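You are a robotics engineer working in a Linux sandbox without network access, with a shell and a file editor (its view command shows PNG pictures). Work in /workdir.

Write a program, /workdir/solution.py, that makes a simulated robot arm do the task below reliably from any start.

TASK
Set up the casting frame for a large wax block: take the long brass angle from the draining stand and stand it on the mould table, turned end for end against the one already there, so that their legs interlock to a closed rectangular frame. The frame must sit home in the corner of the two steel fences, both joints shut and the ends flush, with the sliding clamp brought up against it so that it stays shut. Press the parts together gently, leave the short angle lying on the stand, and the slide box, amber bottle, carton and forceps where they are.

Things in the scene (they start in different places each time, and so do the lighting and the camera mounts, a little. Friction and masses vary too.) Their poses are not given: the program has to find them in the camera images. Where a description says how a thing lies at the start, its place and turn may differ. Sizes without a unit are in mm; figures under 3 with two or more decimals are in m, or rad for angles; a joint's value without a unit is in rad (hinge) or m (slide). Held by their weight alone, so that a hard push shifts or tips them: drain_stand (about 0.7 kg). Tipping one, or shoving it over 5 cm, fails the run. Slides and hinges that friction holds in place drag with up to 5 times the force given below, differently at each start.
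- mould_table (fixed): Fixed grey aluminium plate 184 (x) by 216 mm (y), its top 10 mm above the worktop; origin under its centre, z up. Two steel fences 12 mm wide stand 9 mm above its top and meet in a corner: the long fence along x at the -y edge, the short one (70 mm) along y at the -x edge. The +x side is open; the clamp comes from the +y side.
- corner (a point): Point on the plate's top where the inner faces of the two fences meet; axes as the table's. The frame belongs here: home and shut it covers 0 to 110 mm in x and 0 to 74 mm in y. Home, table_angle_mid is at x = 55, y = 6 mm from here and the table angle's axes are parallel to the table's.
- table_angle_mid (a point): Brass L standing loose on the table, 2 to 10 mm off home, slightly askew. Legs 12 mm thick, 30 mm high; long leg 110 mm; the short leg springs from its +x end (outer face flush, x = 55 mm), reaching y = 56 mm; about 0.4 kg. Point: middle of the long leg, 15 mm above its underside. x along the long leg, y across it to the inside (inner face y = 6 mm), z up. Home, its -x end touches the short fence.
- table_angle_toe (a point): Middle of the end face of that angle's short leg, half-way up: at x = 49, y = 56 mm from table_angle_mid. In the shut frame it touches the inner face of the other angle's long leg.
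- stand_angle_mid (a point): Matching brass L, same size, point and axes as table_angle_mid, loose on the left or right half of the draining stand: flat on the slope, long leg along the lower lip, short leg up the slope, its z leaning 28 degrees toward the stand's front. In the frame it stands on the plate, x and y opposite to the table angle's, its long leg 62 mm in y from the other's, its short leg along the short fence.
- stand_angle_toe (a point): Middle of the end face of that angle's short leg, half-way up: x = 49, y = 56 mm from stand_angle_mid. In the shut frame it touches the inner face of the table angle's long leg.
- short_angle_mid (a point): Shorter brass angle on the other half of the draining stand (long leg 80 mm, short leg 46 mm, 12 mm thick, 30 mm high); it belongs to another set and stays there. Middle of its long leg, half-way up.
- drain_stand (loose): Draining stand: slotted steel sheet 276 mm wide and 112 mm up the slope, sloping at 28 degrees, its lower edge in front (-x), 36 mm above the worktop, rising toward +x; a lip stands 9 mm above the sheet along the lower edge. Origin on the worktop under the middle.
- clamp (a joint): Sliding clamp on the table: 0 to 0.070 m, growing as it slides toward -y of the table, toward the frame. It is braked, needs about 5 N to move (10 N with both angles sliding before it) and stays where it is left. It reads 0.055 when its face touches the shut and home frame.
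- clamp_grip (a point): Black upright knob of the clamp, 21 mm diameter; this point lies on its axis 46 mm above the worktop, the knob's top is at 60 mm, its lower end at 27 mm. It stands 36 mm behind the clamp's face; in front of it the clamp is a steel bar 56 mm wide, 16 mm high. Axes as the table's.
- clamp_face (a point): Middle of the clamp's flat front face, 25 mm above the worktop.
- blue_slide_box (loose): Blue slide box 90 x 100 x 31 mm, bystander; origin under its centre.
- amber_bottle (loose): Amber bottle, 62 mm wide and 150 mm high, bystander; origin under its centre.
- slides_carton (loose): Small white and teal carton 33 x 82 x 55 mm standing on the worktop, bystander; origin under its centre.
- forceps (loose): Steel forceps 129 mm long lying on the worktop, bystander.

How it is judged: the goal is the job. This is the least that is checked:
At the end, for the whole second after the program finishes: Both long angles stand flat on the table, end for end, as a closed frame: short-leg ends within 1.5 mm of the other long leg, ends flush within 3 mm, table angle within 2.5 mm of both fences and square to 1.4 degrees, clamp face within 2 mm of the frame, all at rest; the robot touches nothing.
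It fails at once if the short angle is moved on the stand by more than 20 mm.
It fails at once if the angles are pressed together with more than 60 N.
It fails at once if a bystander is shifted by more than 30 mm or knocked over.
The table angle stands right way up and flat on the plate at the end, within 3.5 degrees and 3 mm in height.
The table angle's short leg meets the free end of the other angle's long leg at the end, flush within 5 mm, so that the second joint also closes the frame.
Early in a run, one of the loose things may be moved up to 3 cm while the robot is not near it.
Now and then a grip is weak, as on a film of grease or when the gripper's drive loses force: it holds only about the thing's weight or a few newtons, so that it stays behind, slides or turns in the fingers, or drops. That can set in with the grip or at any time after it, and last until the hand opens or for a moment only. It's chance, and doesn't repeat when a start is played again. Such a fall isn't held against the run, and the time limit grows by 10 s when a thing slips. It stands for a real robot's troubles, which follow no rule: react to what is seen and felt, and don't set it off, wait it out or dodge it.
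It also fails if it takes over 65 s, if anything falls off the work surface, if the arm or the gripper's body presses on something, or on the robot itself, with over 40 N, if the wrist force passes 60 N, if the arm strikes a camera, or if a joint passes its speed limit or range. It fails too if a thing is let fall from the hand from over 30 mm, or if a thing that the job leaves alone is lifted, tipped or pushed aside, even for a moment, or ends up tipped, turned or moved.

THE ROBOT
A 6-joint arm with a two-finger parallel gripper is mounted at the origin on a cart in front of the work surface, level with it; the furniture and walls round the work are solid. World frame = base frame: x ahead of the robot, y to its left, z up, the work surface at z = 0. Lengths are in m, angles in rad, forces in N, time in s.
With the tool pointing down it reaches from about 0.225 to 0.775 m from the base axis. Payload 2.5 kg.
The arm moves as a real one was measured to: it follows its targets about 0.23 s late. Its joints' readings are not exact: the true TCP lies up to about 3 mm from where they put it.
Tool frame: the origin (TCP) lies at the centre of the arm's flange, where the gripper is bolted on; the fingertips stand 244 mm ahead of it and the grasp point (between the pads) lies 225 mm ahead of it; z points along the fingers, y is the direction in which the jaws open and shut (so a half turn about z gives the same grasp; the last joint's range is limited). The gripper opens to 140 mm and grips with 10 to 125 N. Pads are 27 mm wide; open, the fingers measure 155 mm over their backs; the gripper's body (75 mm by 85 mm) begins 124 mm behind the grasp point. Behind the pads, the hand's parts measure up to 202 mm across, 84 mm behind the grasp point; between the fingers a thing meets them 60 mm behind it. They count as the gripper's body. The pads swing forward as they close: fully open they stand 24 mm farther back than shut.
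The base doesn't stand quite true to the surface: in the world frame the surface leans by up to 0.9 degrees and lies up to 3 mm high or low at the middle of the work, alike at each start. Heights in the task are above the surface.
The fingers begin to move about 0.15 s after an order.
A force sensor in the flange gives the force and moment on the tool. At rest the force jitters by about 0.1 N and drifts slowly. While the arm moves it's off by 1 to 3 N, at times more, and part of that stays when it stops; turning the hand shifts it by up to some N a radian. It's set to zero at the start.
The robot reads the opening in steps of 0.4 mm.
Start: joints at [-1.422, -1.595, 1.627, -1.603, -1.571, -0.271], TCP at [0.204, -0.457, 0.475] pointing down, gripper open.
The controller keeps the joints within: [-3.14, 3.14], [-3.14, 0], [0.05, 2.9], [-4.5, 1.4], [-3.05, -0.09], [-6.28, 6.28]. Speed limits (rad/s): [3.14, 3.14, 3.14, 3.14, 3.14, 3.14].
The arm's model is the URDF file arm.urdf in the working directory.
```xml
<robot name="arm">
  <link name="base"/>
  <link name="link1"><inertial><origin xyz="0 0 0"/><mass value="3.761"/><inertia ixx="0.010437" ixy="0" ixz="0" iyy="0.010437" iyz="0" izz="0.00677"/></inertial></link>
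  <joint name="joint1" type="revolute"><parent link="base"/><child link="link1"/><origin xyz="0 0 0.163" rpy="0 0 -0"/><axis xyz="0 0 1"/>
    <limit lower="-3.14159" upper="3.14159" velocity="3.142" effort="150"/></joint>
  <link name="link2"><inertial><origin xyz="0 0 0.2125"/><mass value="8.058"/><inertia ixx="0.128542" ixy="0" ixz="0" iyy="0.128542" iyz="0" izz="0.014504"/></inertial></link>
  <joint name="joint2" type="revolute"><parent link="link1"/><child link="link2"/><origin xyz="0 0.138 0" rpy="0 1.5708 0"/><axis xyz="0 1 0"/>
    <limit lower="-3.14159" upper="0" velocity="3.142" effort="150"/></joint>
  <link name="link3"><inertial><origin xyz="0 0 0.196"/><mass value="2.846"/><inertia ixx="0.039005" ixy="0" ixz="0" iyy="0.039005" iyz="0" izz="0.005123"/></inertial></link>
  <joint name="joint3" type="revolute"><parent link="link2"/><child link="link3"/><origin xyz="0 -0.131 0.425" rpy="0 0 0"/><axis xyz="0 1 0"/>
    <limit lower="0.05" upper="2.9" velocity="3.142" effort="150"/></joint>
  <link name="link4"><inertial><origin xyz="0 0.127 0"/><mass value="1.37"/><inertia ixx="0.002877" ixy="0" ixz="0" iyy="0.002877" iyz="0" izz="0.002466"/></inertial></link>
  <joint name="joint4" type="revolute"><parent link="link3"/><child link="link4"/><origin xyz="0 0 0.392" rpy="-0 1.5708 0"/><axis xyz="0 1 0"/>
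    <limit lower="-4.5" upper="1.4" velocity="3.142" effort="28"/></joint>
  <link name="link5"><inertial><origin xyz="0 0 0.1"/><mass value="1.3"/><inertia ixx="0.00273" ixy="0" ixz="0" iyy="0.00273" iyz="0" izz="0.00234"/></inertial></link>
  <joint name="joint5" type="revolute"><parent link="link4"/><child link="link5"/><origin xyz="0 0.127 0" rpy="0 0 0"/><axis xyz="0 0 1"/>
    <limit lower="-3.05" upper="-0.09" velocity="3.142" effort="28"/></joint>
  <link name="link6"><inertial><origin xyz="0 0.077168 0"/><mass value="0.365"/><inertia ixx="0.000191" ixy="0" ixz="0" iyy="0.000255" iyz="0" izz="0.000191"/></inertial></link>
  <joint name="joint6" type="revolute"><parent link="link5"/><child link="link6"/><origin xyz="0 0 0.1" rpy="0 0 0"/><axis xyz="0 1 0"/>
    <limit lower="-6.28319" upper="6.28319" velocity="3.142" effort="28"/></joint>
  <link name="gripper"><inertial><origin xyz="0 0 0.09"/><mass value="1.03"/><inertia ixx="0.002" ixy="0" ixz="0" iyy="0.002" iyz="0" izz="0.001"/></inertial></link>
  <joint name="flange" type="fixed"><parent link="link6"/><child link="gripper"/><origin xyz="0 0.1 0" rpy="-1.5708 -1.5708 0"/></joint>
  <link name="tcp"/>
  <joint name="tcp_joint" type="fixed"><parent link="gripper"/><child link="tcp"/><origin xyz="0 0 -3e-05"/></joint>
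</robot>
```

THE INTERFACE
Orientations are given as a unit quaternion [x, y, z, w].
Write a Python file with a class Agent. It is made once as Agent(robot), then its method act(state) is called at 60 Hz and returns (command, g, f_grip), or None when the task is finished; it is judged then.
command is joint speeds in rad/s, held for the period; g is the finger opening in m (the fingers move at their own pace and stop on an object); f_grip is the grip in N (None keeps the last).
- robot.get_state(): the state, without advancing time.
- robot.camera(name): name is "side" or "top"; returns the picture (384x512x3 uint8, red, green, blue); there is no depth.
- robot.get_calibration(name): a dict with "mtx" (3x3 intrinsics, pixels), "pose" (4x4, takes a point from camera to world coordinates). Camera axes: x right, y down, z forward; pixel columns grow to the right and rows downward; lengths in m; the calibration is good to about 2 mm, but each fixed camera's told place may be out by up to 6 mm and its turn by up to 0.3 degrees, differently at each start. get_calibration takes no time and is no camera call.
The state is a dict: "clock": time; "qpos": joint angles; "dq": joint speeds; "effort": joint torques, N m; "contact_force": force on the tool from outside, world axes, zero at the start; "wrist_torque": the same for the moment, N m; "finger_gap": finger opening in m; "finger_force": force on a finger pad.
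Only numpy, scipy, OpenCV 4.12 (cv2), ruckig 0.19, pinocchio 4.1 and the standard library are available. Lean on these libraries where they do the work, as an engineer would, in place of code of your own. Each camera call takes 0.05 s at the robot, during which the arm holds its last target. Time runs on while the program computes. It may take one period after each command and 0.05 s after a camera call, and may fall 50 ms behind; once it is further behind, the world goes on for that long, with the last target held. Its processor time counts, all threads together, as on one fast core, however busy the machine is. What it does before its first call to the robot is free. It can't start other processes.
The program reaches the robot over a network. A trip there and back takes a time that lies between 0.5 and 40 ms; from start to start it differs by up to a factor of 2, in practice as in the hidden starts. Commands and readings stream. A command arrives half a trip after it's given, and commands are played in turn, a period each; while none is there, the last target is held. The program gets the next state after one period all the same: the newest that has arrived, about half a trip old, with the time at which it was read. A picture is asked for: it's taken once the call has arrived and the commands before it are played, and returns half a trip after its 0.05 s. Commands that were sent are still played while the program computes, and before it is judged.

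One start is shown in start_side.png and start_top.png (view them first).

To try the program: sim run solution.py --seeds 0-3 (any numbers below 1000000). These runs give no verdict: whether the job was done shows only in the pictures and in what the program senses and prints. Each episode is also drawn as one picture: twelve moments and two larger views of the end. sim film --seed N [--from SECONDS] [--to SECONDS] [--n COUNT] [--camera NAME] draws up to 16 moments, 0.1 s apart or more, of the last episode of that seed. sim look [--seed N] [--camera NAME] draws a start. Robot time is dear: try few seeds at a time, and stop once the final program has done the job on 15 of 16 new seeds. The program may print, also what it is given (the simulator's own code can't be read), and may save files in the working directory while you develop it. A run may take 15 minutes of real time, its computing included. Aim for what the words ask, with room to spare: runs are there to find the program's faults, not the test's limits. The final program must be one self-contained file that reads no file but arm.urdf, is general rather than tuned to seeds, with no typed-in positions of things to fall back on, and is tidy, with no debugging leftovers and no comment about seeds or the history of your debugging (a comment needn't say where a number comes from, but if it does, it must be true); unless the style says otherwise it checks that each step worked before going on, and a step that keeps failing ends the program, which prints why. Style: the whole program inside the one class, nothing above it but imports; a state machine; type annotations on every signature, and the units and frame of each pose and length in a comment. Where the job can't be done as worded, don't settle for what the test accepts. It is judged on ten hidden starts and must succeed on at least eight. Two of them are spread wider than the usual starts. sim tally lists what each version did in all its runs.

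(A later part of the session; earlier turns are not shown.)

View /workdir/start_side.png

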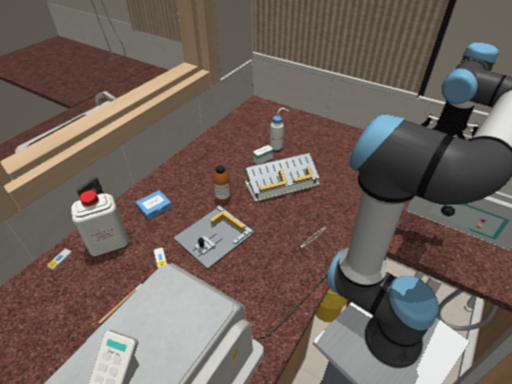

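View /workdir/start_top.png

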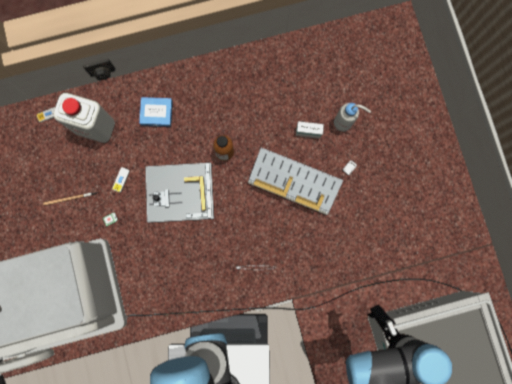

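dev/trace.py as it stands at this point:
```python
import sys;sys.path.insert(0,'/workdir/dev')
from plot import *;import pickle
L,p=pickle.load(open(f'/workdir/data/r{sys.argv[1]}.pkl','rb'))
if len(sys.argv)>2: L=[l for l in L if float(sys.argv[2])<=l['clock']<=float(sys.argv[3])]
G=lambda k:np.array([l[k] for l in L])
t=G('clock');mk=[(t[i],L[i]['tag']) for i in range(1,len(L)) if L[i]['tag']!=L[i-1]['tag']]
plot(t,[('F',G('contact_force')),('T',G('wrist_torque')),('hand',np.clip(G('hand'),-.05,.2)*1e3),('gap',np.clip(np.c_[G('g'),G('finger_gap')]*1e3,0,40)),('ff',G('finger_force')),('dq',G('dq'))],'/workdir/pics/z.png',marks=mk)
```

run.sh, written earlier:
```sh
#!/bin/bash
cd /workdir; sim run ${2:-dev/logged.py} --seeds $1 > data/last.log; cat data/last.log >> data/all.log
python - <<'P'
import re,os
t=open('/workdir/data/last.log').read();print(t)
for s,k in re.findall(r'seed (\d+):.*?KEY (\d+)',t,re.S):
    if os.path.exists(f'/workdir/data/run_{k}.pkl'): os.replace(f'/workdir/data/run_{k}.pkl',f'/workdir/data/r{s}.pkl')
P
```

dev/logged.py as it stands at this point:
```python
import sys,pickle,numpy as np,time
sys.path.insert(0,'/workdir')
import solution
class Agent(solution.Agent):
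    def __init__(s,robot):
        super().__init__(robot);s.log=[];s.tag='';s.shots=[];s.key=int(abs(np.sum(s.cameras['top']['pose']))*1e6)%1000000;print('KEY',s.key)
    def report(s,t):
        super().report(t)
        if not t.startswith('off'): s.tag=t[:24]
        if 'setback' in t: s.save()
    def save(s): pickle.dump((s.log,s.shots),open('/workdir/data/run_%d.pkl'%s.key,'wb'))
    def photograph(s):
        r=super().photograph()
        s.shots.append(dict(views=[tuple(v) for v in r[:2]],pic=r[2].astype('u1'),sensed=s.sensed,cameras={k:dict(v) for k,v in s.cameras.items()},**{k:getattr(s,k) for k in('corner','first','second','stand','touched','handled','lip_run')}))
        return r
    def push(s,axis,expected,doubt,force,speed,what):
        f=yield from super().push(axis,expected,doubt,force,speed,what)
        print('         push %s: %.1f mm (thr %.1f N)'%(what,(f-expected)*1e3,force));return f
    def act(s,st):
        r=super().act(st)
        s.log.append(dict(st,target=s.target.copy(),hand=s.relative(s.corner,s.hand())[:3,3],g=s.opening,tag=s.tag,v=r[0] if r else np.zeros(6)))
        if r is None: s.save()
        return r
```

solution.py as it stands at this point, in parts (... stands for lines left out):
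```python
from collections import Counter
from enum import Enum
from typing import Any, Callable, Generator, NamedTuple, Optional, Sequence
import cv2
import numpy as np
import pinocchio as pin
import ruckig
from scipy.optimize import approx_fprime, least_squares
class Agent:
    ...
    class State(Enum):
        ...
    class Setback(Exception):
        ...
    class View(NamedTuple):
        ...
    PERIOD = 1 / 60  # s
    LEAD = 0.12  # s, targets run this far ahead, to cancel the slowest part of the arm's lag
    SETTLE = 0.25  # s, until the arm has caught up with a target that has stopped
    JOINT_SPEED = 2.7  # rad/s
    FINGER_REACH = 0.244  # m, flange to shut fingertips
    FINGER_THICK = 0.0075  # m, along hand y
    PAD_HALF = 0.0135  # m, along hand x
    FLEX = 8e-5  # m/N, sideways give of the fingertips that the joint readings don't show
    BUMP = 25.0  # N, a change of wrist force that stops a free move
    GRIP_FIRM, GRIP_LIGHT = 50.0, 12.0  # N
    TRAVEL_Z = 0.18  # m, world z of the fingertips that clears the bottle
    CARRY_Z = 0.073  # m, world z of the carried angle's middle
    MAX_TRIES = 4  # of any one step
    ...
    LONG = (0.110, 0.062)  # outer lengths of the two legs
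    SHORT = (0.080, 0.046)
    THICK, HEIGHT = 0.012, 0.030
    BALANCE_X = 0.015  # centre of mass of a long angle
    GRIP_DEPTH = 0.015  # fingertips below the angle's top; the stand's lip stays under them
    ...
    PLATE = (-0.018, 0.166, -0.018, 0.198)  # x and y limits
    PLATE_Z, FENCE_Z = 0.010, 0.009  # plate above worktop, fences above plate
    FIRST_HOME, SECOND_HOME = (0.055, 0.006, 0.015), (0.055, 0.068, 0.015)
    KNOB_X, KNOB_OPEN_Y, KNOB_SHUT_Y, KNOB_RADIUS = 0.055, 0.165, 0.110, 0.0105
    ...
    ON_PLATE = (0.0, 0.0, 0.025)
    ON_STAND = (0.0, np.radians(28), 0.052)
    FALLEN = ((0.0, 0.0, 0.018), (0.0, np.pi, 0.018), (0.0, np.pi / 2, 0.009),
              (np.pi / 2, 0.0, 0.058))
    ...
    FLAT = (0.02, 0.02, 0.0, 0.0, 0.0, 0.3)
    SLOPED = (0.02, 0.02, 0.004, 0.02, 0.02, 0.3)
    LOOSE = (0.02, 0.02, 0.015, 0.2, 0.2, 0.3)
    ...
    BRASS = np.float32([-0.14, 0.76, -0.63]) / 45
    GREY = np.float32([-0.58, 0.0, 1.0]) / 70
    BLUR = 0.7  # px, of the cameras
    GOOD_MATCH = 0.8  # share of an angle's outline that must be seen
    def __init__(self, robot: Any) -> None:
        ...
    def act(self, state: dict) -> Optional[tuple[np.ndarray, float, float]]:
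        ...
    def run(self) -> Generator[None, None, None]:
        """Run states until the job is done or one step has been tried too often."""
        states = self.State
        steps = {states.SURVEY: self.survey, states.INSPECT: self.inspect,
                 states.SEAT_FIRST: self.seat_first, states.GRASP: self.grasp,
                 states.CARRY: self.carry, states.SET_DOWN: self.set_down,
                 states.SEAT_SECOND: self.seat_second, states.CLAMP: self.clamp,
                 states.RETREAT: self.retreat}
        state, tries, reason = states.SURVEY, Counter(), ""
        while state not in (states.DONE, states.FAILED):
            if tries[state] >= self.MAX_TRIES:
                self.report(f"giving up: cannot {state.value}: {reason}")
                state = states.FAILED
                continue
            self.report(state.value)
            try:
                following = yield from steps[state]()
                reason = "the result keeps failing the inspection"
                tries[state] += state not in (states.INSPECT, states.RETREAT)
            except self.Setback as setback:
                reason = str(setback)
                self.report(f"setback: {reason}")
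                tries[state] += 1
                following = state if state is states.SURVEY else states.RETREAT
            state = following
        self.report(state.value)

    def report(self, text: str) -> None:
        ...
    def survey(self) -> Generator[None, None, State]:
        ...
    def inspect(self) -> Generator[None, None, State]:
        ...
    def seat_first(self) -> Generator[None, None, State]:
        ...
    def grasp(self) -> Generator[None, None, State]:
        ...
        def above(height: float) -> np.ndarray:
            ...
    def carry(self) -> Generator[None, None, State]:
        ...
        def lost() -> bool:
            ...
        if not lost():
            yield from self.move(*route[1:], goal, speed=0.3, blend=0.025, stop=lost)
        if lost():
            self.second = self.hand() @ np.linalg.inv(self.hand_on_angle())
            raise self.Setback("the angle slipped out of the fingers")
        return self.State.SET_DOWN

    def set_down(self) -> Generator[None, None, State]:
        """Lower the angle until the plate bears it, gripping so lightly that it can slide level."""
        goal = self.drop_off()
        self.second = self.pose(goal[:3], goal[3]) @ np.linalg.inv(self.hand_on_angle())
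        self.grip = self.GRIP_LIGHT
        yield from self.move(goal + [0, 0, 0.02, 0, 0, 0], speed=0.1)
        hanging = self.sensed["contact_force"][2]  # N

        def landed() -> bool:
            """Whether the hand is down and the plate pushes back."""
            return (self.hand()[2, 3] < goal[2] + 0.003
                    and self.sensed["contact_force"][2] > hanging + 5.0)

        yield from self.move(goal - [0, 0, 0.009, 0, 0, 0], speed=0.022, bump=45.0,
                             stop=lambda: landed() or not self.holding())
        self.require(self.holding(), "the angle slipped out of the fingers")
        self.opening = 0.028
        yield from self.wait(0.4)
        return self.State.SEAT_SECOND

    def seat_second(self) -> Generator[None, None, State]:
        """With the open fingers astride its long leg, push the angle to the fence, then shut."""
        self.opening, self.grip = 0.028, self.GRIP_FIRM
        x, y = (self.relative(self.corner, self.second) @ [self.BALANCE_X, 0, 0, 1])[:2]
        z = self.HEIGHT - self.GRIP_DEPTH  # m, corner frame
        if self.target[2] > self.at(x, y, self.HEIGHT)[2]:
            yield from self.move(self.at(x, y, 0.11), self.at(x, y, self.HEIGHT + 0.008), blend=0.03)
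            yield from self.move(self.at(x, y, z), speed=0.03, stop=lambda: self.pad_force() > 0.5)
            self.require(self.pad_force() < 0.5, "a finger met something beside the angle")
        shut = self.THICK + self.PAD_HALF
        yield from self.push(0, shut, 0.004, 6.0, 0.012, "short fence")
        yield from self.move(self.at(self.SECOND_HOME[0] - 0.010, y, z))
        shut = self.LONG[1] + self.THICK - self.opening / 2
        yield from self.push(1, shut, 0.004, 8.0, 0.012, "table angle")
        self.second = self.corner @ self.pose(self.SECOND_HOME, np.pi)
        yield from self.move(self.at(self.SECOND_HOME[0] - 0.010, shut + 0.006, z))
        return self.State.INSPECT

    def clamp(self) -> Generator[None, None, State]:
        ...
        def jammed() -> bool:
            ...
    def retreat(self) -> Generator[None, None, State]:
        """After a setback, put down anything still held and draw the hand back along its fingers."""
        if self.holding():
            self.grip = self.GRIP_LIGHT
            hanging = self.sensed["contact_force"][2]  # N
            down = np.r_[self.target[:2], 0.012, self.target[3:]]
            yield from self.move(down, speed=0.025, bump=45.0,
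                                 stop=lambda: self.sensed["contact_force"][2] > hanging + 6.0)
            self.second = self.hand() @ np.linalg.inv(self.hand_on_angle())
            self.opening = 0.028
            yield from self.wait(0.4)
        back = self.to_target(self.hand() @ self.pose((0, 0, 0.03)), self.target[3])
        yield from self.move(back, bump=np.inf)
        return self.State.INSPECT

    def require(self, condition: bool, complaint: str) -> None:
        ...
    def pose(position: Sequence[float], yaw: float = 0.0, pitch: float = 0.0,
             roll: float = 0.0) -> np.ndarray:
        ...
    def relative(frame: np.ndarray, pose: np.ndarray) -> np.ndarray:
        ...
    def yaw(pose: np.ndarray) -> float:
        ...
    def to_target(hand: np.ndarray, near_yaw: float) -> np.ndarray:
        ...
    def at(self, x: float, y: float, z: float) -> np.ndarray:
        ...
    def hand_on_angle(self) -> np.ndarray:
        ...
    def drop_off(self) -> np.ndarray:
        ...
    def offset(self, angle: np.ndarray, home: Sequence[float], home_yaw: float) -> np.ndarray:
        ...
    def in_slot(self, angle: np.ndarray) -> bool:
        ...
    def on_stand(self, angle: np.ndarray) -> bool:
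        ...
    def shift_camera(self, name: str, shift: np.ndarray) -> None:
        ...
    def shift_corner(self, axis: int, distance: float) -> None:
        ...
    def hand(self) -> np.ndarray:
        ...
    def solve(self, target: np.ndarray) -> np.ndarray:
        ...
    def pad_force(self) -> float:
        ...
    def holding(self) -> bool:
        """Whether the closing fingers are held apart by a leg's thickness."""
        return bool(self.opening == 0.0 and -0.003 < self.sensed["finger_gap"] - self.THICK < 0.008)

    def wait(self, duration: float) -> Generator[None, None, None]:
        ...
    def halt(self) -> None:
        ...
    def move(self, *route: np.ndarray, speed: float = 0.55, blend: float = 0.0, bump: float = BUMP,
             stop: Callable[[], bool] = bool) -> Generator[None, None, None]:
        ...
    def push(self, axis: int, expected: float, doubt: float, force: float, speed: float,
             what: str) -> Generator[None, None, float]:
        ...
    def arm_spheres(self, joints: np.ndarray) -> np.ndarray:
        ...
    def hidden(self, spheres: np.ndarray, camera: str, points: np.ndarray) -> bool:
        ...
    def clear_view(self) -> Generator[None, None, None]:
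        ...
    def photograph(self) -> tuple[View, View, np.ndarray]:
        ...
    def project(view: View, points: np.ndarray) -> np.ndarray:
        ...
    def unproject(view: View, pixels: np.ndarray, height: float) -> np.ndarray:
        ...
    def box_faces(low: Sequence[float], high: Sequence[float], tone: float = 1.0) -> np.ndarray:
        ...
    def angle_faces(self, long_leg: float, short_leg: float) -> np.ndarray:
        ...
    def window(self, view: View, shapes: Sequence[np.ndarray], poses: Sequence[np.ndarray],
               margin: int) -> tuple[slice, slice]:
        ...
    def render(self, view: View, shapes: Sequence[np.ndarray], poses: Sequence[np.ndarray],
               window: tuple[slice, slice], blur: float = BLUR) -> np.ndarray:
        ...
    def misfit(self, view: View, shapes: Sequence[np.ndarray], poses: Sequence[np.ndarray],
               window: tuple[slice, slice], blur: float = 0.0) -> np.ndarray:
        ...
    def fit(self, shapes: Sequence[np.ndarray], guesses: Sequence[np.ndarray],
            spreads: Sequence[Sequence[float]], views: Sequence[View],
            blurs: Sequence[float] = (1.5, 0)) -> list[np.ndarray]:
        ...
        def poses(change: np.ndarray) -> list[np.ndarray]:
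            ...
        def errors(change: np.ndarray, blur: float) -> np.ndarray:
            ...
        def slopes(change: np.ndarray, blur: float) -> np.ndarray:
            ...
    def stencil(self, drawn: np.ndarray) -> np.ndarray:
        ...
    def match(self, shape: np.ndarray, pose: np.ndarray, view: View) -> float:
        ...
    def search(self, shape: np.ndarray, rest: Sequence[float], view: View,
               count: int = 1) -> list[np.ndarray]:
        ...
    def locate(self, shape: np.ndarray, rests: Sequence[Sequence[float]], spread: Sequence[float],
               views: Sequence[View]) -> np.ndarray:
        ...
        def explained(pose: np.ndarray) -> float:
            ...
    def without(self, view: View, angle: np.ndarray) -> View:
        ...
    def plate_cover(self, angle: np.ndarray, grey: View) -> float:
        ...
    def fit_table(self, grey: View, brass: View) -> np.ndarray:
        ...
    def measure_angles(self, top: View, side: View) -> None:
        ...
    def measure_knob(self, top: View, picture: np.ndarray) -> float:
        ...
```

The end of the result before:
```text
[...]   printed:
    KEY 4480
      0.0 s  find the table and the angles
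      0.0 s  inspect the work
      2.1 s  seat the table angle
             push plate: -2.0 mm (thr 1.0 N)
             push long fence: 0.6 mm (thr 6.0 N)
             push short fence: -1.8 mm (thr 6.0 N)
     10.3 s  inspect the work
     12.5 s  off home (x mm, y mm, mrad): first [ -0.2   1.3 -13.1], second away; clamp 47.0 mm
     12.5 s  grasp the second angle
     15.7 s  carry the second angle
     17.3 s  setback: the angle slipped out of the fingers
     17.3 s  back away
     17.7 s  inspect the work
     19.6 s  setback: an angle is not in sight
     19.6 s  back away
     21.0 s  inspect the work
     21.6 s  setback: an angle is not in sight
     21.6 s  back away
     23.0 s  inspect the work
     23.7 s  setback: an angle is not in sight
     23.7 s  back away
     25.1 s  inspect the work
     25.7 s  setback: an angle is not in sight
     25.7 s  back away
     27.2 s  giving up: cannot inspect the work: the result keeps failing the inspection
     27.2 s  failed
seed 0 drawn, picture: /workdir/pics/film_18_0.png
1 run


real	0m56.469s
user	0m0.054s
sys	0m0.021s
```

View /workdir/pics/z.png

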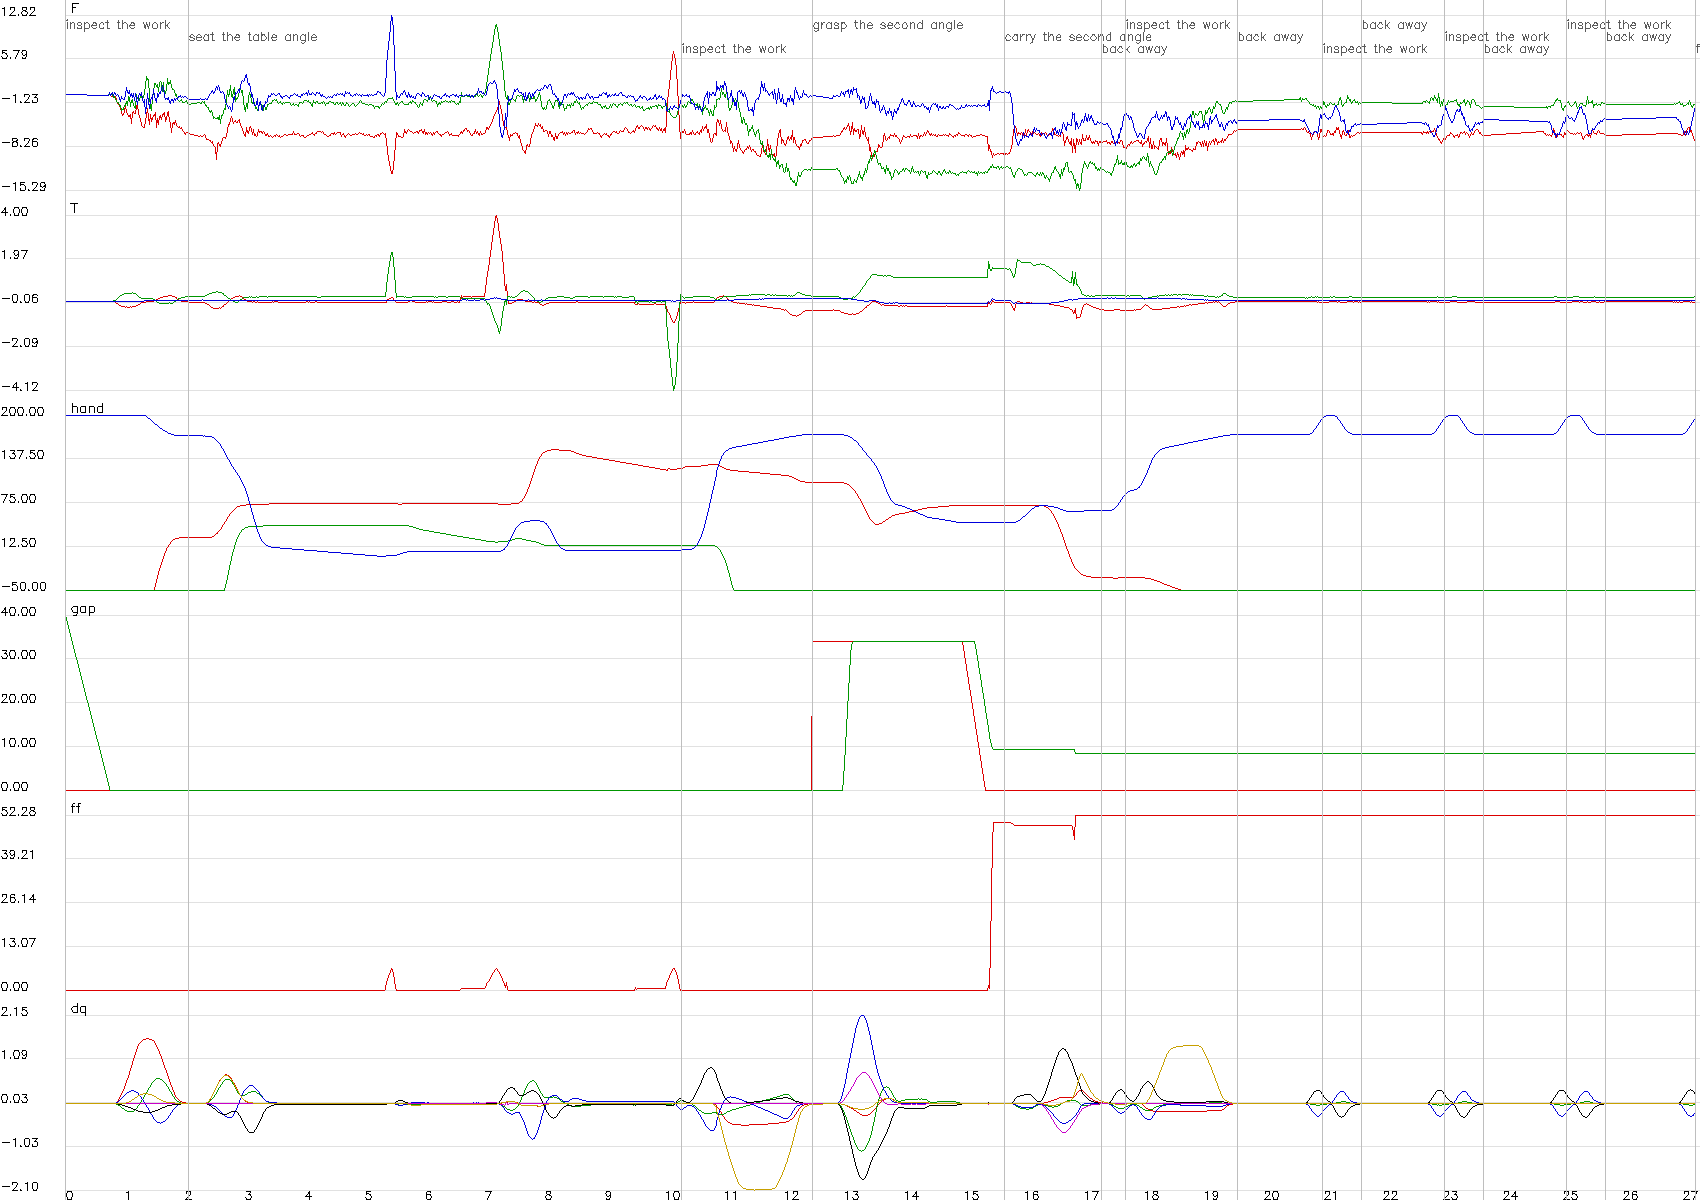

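```bash
cd /workdir; python - <<'E'
s=open('solution.py').read()
s=s.replace('''held apart by a leg's thickness."""
        return bool(self.opening == 0.0 and -0.003 < self.sensed["finger_gap"] - self.THICK < 0.008)''','''held apart by a leg, less what the pads give."""
        return bool(self.opening == 0.0 and 0.005 < self.sensed["finger_gap"] < 0.020)''')
open('solution.py','w').write(s)
E
dev/run.sh 0; python dev/trace.py 0 10 70
```

View /workdir/pics/z.png

```text
seed 0: ran (31.73 s, 0.68 s of it while the program computed)
  peaks (forces smoothed over 0.04 s; joint_speed as a share of its limit): {'wrist_N': 23.77, 'joint_speed': 0.68}
  printed:
    KEY 4480
      0.0 s  find the table and the angles
      0.0 s  inspect the work
      2.0 s  seat the table angle
             push plate: -2.0 mm (thr 1.0 N)
             push long fence: 0.6 mm (thr 6.0 N)
             push short fence: -1.8 mm (thr 6.0 N)
     10.2 s  inspect the work
     12.4 s  off home (x mm, y mm, mrad): first [ -0.2   1.3 -12.8], second away; clamp 47.0 mm
     12.4 s  grasp the second angle
     15.6 s  carry the second angle
     18.6 s  set the second angle down
     20.4 s  seat the second angle
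             push short fence: -0.2 mm (thr 6.0 N)
             push table angle: 0.2 mm (thr 8.0 N)
     23.1 s  inspect the work
     24.5 s  off home (x mm, y mm, mrad): first [-0.1  0.5  1.2], second [ 0.   0.2 -1.4]; clamp 47.0 mm
     24.5 s  bring up the clamp
             push frame: 0.5 mm (thr 20.3 N)
     28.7 s  inspect the work
     30.2 s  off home (x mm, y mm, mrad): first [-0.1  0.5  1.3], second [ 0.   0.1 -1.9]; clamp -2.0 mm
     30.2 s  done
seed 0 drawn, picture: /workdir/pics/film_19_0.png
1 run
```

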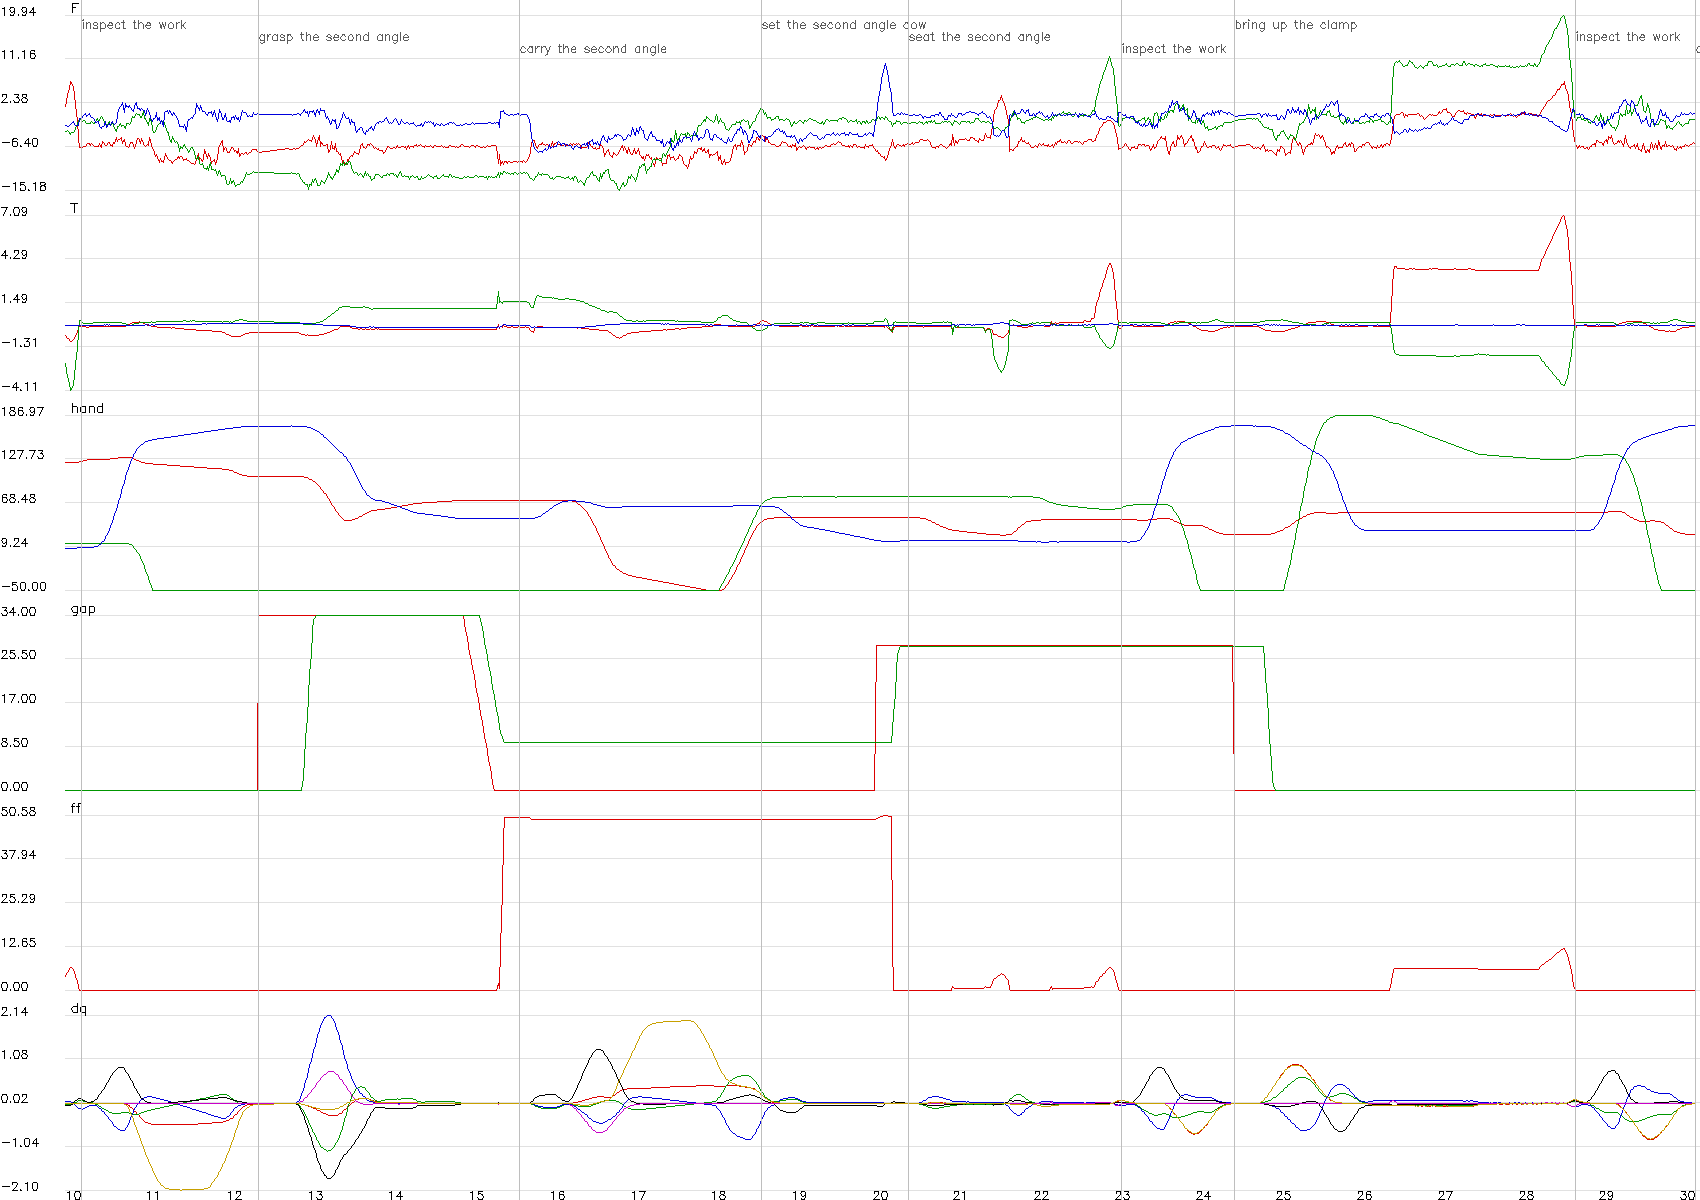

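View /workdir/pics/film_19_0.png

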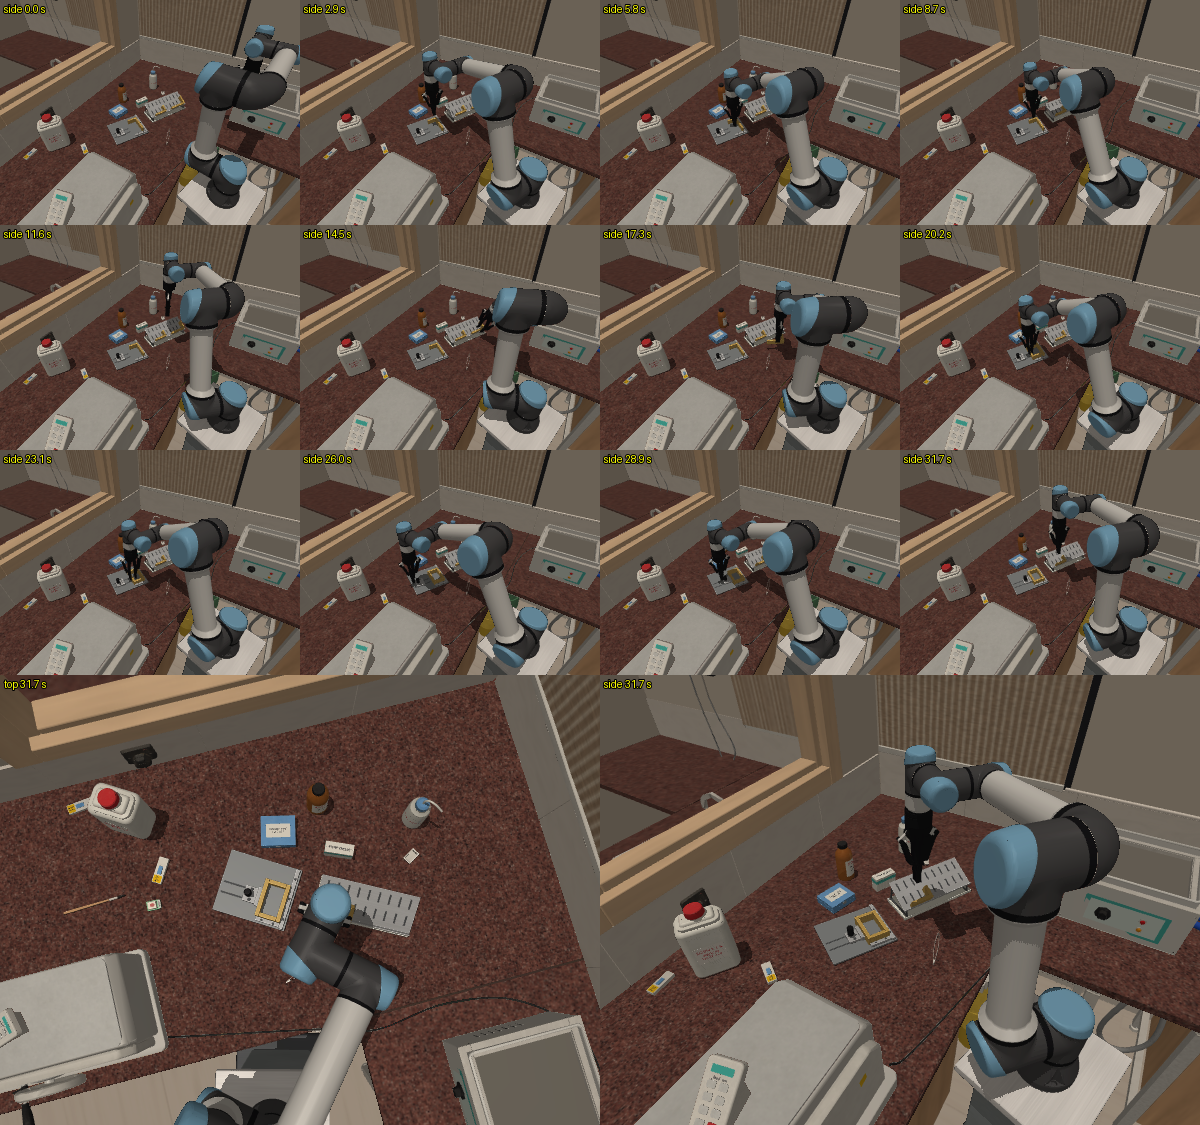

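```bash
cd /workdir; python - <<'E'
s=open('solution.py').read()
def rep(a,b):
    global s
    assert s.count(a)==1,a
    s=s.replace(a,b)
rep(s[s.index('    def set_down'):s.index('    def seat_second')],'''    def set_down(self) -> Generator[None, None, State]:
        """Lower the angle onto the plate; if it lands at an odd height, look at it before going on."""
        goal = self.drop_off()
        yield from self.move(goal + [0, 0, 0.022, 0, 0, 0], speed=0.08)
        yield from self.put_down(goal[2] - 0.012)
        if abs(self.target[2] - goal[2]) > 0.004:
            self.report(f"landed {(self.target[2] - goal[2]) * 1e3:.0f} mm from the expected height")
            return self.State.RETREAT
        return self.State.SEAT_SECOND

    def put_down(self, lowest: float) -> Generator[None, None, None]:
        """Lower the hand, at most to a world z (m), until the angle is borne; then let go."""
        yield from self.wait(self.SETTLE)
        hanging = self.sensed["contact_force"][2]  # N

        def borne() -> bool:
            """Whether something takes more than the angle's weight, or the angle is gone."""
            return self.sensed["contact_force"][2] > hanging + 6.0 or not self.holding()

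        yield from self.move(np.r_[self.target[:2], lowest, self.target[3:]], speed=0.016,
                             stop=borne)
        self.second = self.hand() @ np.linalg.inv(self.hand_on_angle())
        self.require(self.holding(), "the angle slipped out of the fingers")
        self.opening = 0.028
        yield from self.wait(0.4)

''')
rep(s[s.index('            self.grip = self.GRIP_LIGHT\n            hanging'):s.index('        back = self.to_target')],'            yield from self.put_down(0.008)\n')
rep('''        reason = "the result keeps failing the inspection"
                tries[state] += state not in (states.INSPECT, states.RETREAT)
''','''        if state not in (states.INSPECT, states.RETREAT):
                    tries[state] += 1
                    reason = "the result keeps failing the inspection"
''')
open('solution.py','w').write(s)
s=open('dev/logged.py').read()
s=s.replace("    def act(s,st):",'''    def put_down(s,*a):
        yield from super().put_down(*a);print('         landed hand z %.1f'%(s.relative(s.corner,s.hand())[2,3]*1e3))
    def grasp(s):
        print('         B',np.round(s.second[:3,3]*1e3,1),np.degrees(s.to_target(s.second,0)[3:]).round(1),'match',[round(s.match(s.long_angle,s.second,s.View(*v)),2) for v in s.shots[-1]['views']],'moved',np.round((s.second-s.shots[-1]['second'])[:3,3]*1e3,1))
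        n=len(s.log);r=yield from super().grasp()
        c=[l for l in s.log[n:] if l['finger_force']>0];print('         first touch gap %.1f (order %.1f), held %.1f'%(c[0]['finger_gap']*1e3,c[0]['g']*1e3,c[-1]['finger_gap']*1e3));return r
    def carry(s):
        n=len(s.log)
        try: return (yield from super().carry())
        finally: print('         carry ff %.1f..%.1f gap %.1f..%.1f'%(*[f([l['finger_force'] for l in s.log[n:]]) for f in(min,max)],*[f([l['finger_gap']*1e3 for l in s.log[n:]]) for f in(min,max)]))
    def act(s,st):''')
open('dev/logged.py','w').write(s)
E
time dev/run.sh 1-6
```

```text
seed 1: ran (39.67 s, 1.72 s of it while the program computed)
  peaks (forces smoothed over 0.04 s; joint_speed as a share of its limit): {'wrist_N': 22.73, 'joint_speed': 0.82}
  printed:
    KEY 17959
      0.0 s  find the table and the angles
      0.0 s  inspect the work
      2.4 s  seat the table angle
             push plate: -4.1 mm (thr 1.0 N)
             push long fence: -6.7 mm (thr 6.0 N)
             push short fence: 5.0 mm (thr 6.0 N)
     10.9 s  inspect the work
     12.7 s  off home (x mm, y mm, mrad): first [ 0.3  1.2 -7.5], second away; clamp 48.0 mm
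     12.7 s  grasp the second angle
             B [ 513.9 -146.8   50.7] [-118.9   -0.3   29. ] match [1.0, 0.96] moved [0.4 0.3 2.8]
             first touch gap 14.0 (order 0.0), held 9.2
     15.9 s  carry the second angle
             carry ff 0.0..49.4 gap 0.0..9.2
     17.2 s  setback: the angle slipped out of the fingers
     17.2 s  back away
     17.6 s  inspect the work
     19.0 s  off home (x mm, y mm, mrad): first [ 0.3  1.2 -6.5], second away; clamp 48.0 mm
     19.0 s  grasp the second angle
             B [ 515.4 -145.6   51.2] [-118.4    0.6   29.9] match [0.99, 0.97] moved [ 44.1 -22.4 -21.7]
             first touch gap 14.0 (order 0.0), held 9.2
     23.2 s  carry the second angle
             carry ff 47.3..50.8 gap 8.8..9.2
     26.0 s  set the second angle down
             landed hand z 16.9
     28.5 s  seat the second angle
             push short fence: -0.1 mm (thr 6.0 N)
             push table angle: 0.1 mm (thr 8.0 N)
     31.1 s  inspect the work
     32.5 s  off home (x mm, y mm, mrad): first [0.6 0.6 4.9], second [ 0.6  0.2 -0.9]; clamp 48.0 mm
     32.5 s  bring up the clamp
             push frame: 0.4 mm (thr 20.4 N)
     36.7 s  inspect the work
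     38.1 s  off home (x mm, y mm, mrad): first [0.5 0.6 2. ], second [ 0.6  0.1 -1.4]; clamp 1.0 mm
     38.1 s  done
seed 2: ran (32.04 s, 0.74 s of it while the program computed)
  peaks (forces smoothed over 0.04 s; joint_speed as a share of its limit): {'wrist_N': 19.76, 'joint_speed': 0.8}
  printed:
    KEY 6319
      0.0 s  find the table and the angles
      0.0 s  inspect the work
      2.4 s  seat the table angle
             push plate: -2.6 mm (thr 1.0 N)
             push long fence: -2.2 mm (thr 6.0 N)
             push short fence: -2.9 mm (thr 6.0 N)
     10.9 s  inspect the work
     12.9 s  off home (x mm, y mm, mrad): first [-0.   0.9 -9.5], second away; clamp 49.0 mm
     12.9 s  grasp the second angle
             B [ 427.1 -329.1   51.6] [-1.28e+02 -1.00e-01  2.58e+01] match [0.99, 0.09] moved [-0.2  0.7  2.2]
             first touch gap 12.4 (order 0.0), held 9.2
     16.2 s  carry the second angle
             carry ff 45.9..50.7 gap 8.8..9.2
     18.7 s  set the second angle down
             landed hand z 17.7
     21.2 s  seat the second angle
             push short fence: -0.2 mm (thr 6.0 N)
             push table angle: 0.2 mm (thr 8.0 N)
     23.8 s  inspect the work
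     25.1 s  off home (x mm, y mm, mrad): first [-0.1  0.3  0.7], second [0.1 0.1 0.8]; clamp 49.0 mm
     25.1 s  bring up the clamp
             push frame: 0.6 mm (thr 16.9 N)
     29.1 s  inspect the work
     30.5 s  off home (x mm, y mm, mrad): first [-0.   0.2  1.5], second [0.1 0.1 1.4]; clamp -2.0 mm
     30.5 s  done
seed 3: ran (35.89 s, 0.62 s of it while the program computed)
  peaks (forces smoothed over 0.04 s; joint_speed as a share of its limit): {'wrist_N': 24.05, 'joint_speed': 0.71}
  printed:
    KEY 2075
      0.0 s  find the table and the angles
      0.0 s  inspect the work
      2.3 s  seat the table angle
             push plate: -2.9 mm (thr 1.0 N)
             push long fence: 7.5 mm (thr 6.0 N)
             push short fence: 3.1 mm (thr 6.0 N)
      9.8 s  inspect the work
     11.6 s  off home (x mm, y mm, mrad): first [ 0.2  1.6 -1.7], second away; clamp 46.0 mm
     11.6 s  grasp the second angle
             B [ 573.8 -235.8   54.3] [-123.6   -2.2   28.8] match [0.97, 0.87] moved [-0.9  0.2  5.2]
             first touch gap 14.4 (order 0.0), held 8.8
     14.9 s  carry the second angle
             carry ff 49.0..49.6 gap 8.8..8.8
     17.1 s  set the second angle down
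             landed hand z 18.4
     19.5 s  seat the second angle
             push short fence: -0.0 mm (thr 6.0 N)
             push table angle: 0.2 mm (thr 8.0 N)
     22.2 s  inspect the work
     23.6 s  off home (x mm, y mm, mrad): first [0.1 1.3 1.8], second [ 0.5  0.8 -1.7]; clamp 46.0 mm
     23.6 s  bring up the clamp
             push frame: 0.5 mm (thr 20.4 N)
     27.6 s  inspect the work
     29.0 s  off home (x mm, y mm, mrad): first [0.1 1.3 2. ], second [ 0.4  0.7 -0.7]; clamp 0.0 mm
     29.0 s  bring up the clamp
             push frame: 0.6 mm (thr 20.4 N)
     33.0 s  inspect the work
     34.4 s  off home (x mm, y mm, mrad): first [0.1 1.3 2.3], second [ 0.5  0.7 -0.7]; clamp 0.0 mm
     34.4 s  done
seed 4: ran (59.83 s, 2.55 s of it while the program computed)
  peaks (forces smoothed over 0.04 s; joint_speed as a share of its limit): {'wrist_N': 25.14, 'joint_speed': 0.77}
  printed:
    KEY 17890
      0.0 s  find the table and the angles
      0.0 s  inspect the work
      2.4 s  seat the table angle
             push plate: -3.0 mm (thr 1.0 N)
             push long fence: 2.5 mm (thr 6.0 N)
             push short fence: 7.7 mm (thr 6.0 N)
     10.0 s  inspect the work
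     12.1 s  off home (x mm, y mm, mrad): first [-0.   2.2 -9.1], second away; clamp 44.0 mm
     12.1 s  grasp the second angle
             B [ 445.8 -272.2   56.1] [-107.9   -4.    23.8] match [0.98, 0.26] moved [-0.7  0.3  7.1]
             first touch gap 16.0 (order 0.0), held 8.8
     15.4 s  carry the second angle
             carry ff 0.0..49.7 gap 0.0..11.2
     16.0 s  setback: the angle slipped out of the fingers
     16.0 s  back away
     16.3 s  inspect the work
     18.1 s  off home (x mm, y mm, mrad): first [ 0.   2.3 -8.5], second away; clamp 44.0 mm
     18.1 s  grasp the second angle
             B [ 446.2 -272.8   56.9] [-107.9   -5.4   23.7] match [0.98, 0.27] moved [ -1.6   0.2 -24.4]
             first touch gap 17.6 (order 0.0), held 8.8
     22.6 s  carry the second angle
             carry ff 48.2..49.4 gap 8.8..8.8
     25.5 s  set the second angle down
             landed hand z 23.5
     27.6 s  landed 9 mm from the expected height
     27.6 s  back away
     28.0 s  inspect the work
     29.4 s  off home (x mm, y mm, mrad): first [ -0.1   2.3 -10.8], second [ 6.5  9.2 -4.8]; clamp 44.0 mm
     29.4 s  seat the second angle
             push short fence: -0.4 mm (thr 6.0 N)
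             push table angle: 0.2 mm (thr 8.0 N)
     35.0 s  inspect the work
     36.4 s  off home (x mm, y mm, mrad): first [0.  1.5 3. ], second [0.6 0.7 1.8]; clamp 44.0 mm
     36.4 s  bring up the clamp
             push frame: 0.5 mm (thr 20.3 N)
     40.5 s  inspect the work
     41.9 s  off home (x mm, y mm, mrad): first [0.1 1.5 7.3], second [0.5 0.5 3.4]; clamp 0.0 mm
     41.9 s  bring up the clamp
             push frame: 0.6 mm (thr 20.3 N)
     45.9 s  inspect the work
     47.3 s  off home (x mm, y mm, mrad): first [0.  1.5 4. ], second [0.6 0.5 3.4]; clamp 0.0 mm
     47.3 s  bring up the clamp
             push frame: 0.6 mm (thr 20.3 N)
     51.4 s  inspect the work
     52.8 s  off home (x mm, y mm, mrad): first [0.1 1.5 5.2], second [0.5 0.5 2.3]; clamp 0.0 mm
     52.8 s  bring up the clamp
             push frame: 0.6 mm (thr 20.3 N)
     56.8 s  inspect the work
     58.2 s  off home (x mm, y mm, mrad): first [0.2 1.6 8.4], second [0.5 0.5 2.8]; clamp 0.0 mm
     58.2 s  giving up: cannot bring up the clamp: the result keeps failing the inspection
     58.2 s  failed
seed 5: ran (53.05 s, 1.62 s of it while the program computed)
  peaks (forces smoothed over 0.04 s; joint_speed as a share of its limit): {'wrist_N': 25.41, 'joint_speed': 0.82}
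  printed:
    KEY 10388
      0.0 s  find the table and the angles
      0.0 s  inspect the work
      2.5 s  seat the table angle
             push plate: -3.7 mm (thr 1.0 N)
             push long fence: 2.5 mm (thr 6.0 N)
             push short fence: 2.3 mm (thr 6.0 N)
     10.5 s  inspect the work
     12.6 s  off home (x mm, y mm, mrad): first [-0.1  1.8 -7. ], second away; clamp 55.0 mm
     12.6 s  grasp the second angle
             B [ 427.7 -251.7   55.4] [-100.7   -1.9   25. ] match [0.95, 0.37] moved [-0.9  0.6  7. ]
             first touch gap 16.0 (order 0.0), held 8.8
     15.9 s  carry the second angle
             carry ff 48.6..49.8 gap 8.8..8.8
     18.8 s  set the second angle down
             landed hand z 19.1
     21.2 s  landed 4 mm from the expected height
     21.2 s  back away
     21.6 s  inspect the work
     22.9 s  off home (x mm, y mm, mrad): first [ 0.   1.9 -4.4], second [ 4.7  7.8 -9.9]; clamp 55.0 mm
     22.9 s  seat the second angle
             push short fence: -0.2 mm (thr 6.0 N)
             push table angle: 0.2 mm (thr 8.0 N)
     28.4 s  inspect the work
     29.8 s  off home (x mm, y mm, mrad): first [0.  1.4 3.8], second [ 0.7  0.6 -2.4]; clamp 55.0 mm
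     29.8 s  bring up the clamp
             push frame: 0.7 mm (thr 20.3 N)
     33.8 s  inspect the work
     35.2 s  off home (x mm, y mm, mrad): first [-0.1  1.4  1.1], second [ 0.7  0.4 -2.7]; clamp 0.0 mm
     35.2 s  bring up the clamp
             push frame: 0.7 mm (thr 20.3 N)
     39.2 s  inspect the work
     40.6 s  off home (x mm, y mm, mrad): first [-0.   1.4  1.8], second [ 0.7  0.4 -2.4]; clamp 1.0 mm
     40.6 s  bring up the clamp
             push frame: 0.7 mm (thr 20.3 N)
     44.7 s  inspect the work
     46.0 s  off home (x mm, y mm, mrad): first [0.  1.4 3.5], second [ 0.7  0.4 -1.9]; clamp 0.0 mm
     46.0 s  bring up the clamp
             push frame: 0.7 mm (thr 20.3 N)
     50.1 s  inspect the work
     51.5 s  off home (x mm, y mm, mrad): first [0.  1.4 3.2], second [ 0.7  0.4 -1.9]; clamp 0.0 mm
     51.5 s  giving up: cannot bring up the clamp: the result keeps failing the inspection
     51.5 s  failed
seed 6: ran (31.7 s, 0.69 s of it while the program computed)
  peaks (forces smoothed over 0.04 s; joint_speed as a share of its limit): {'wrist_N': 23.32, 'joint_speed': 0.78}
  printed:
    KEY 16559
      0.0 s  find the table and the angles
      0.0 s  inspect the work
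      2.3 s  seat the table angle
             push plate: -2.1 mm (thr 1.0 N)
             push long fence: 4.2 mm (thr 6.0 N)
             push short fence: 0.6 mm (thr 6.0 N)
     10.2 s  inspect the work
     12.2 s  off home (x mm, y mm, mrad): first [-0.4  1.4 -6.3], second away; clamp 48.0 mm
     12.2 s  grasp the second angle
             B [ 472.1 -354.9   52.3] [-105.2   -3.5   23.1] match [0.96, 0.1] moved [-0.9 -0.6  2.4]
             first touch gap 16.8 (order 0.0), held 9.6
     15.5 s  carry the second angle
             carry ff 47.9..48.5 gap 9.2..9.6
     18.2 s  set the second angle down
             landed hand z 15.8
     20.8 s  seat the second angle
             push short fence: 0.3 mm (thr 6.0 N)
             push table angle: 0.3 mm (thr 8.0 N)
     23.4 s  inspect the work
     24.8 s  off home (x mm, y mm, mrad): first [-0.4  1.2 -1.2], second [-0.1  0.6 -2.4]; clamp 48.0 mm
     24.8 s  bring up the clamp
             push frame: 0.6 mm (thr 20.4 N)
     28.9 s  inspect the work
     30.2 s  off home (x mm, y mm, mrad): first [-0.4  1.2  0.1], second [-0.2  0.5 -1.9]; clamp 1.0 mm
     30.2 s  done
seed 1 drawn, picture: /workdir/pics/film_25_1.png
seed 2 drawn, picture: /workdir/pics/film_25_2.png
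seed 3 drawn, picture: /workdir/pics/film_25_3.png
seed 4 drawn, picture: /workdir/pics/film_25_4.png
seed 5 drawn, picture: /workdir/pics/film_25_5.png
seed 6 drawn, picture: /workdir/pics/film_25_6.png
6 run


real	2m26.742s
user	0m0.049s
sys	0m0.020s
```

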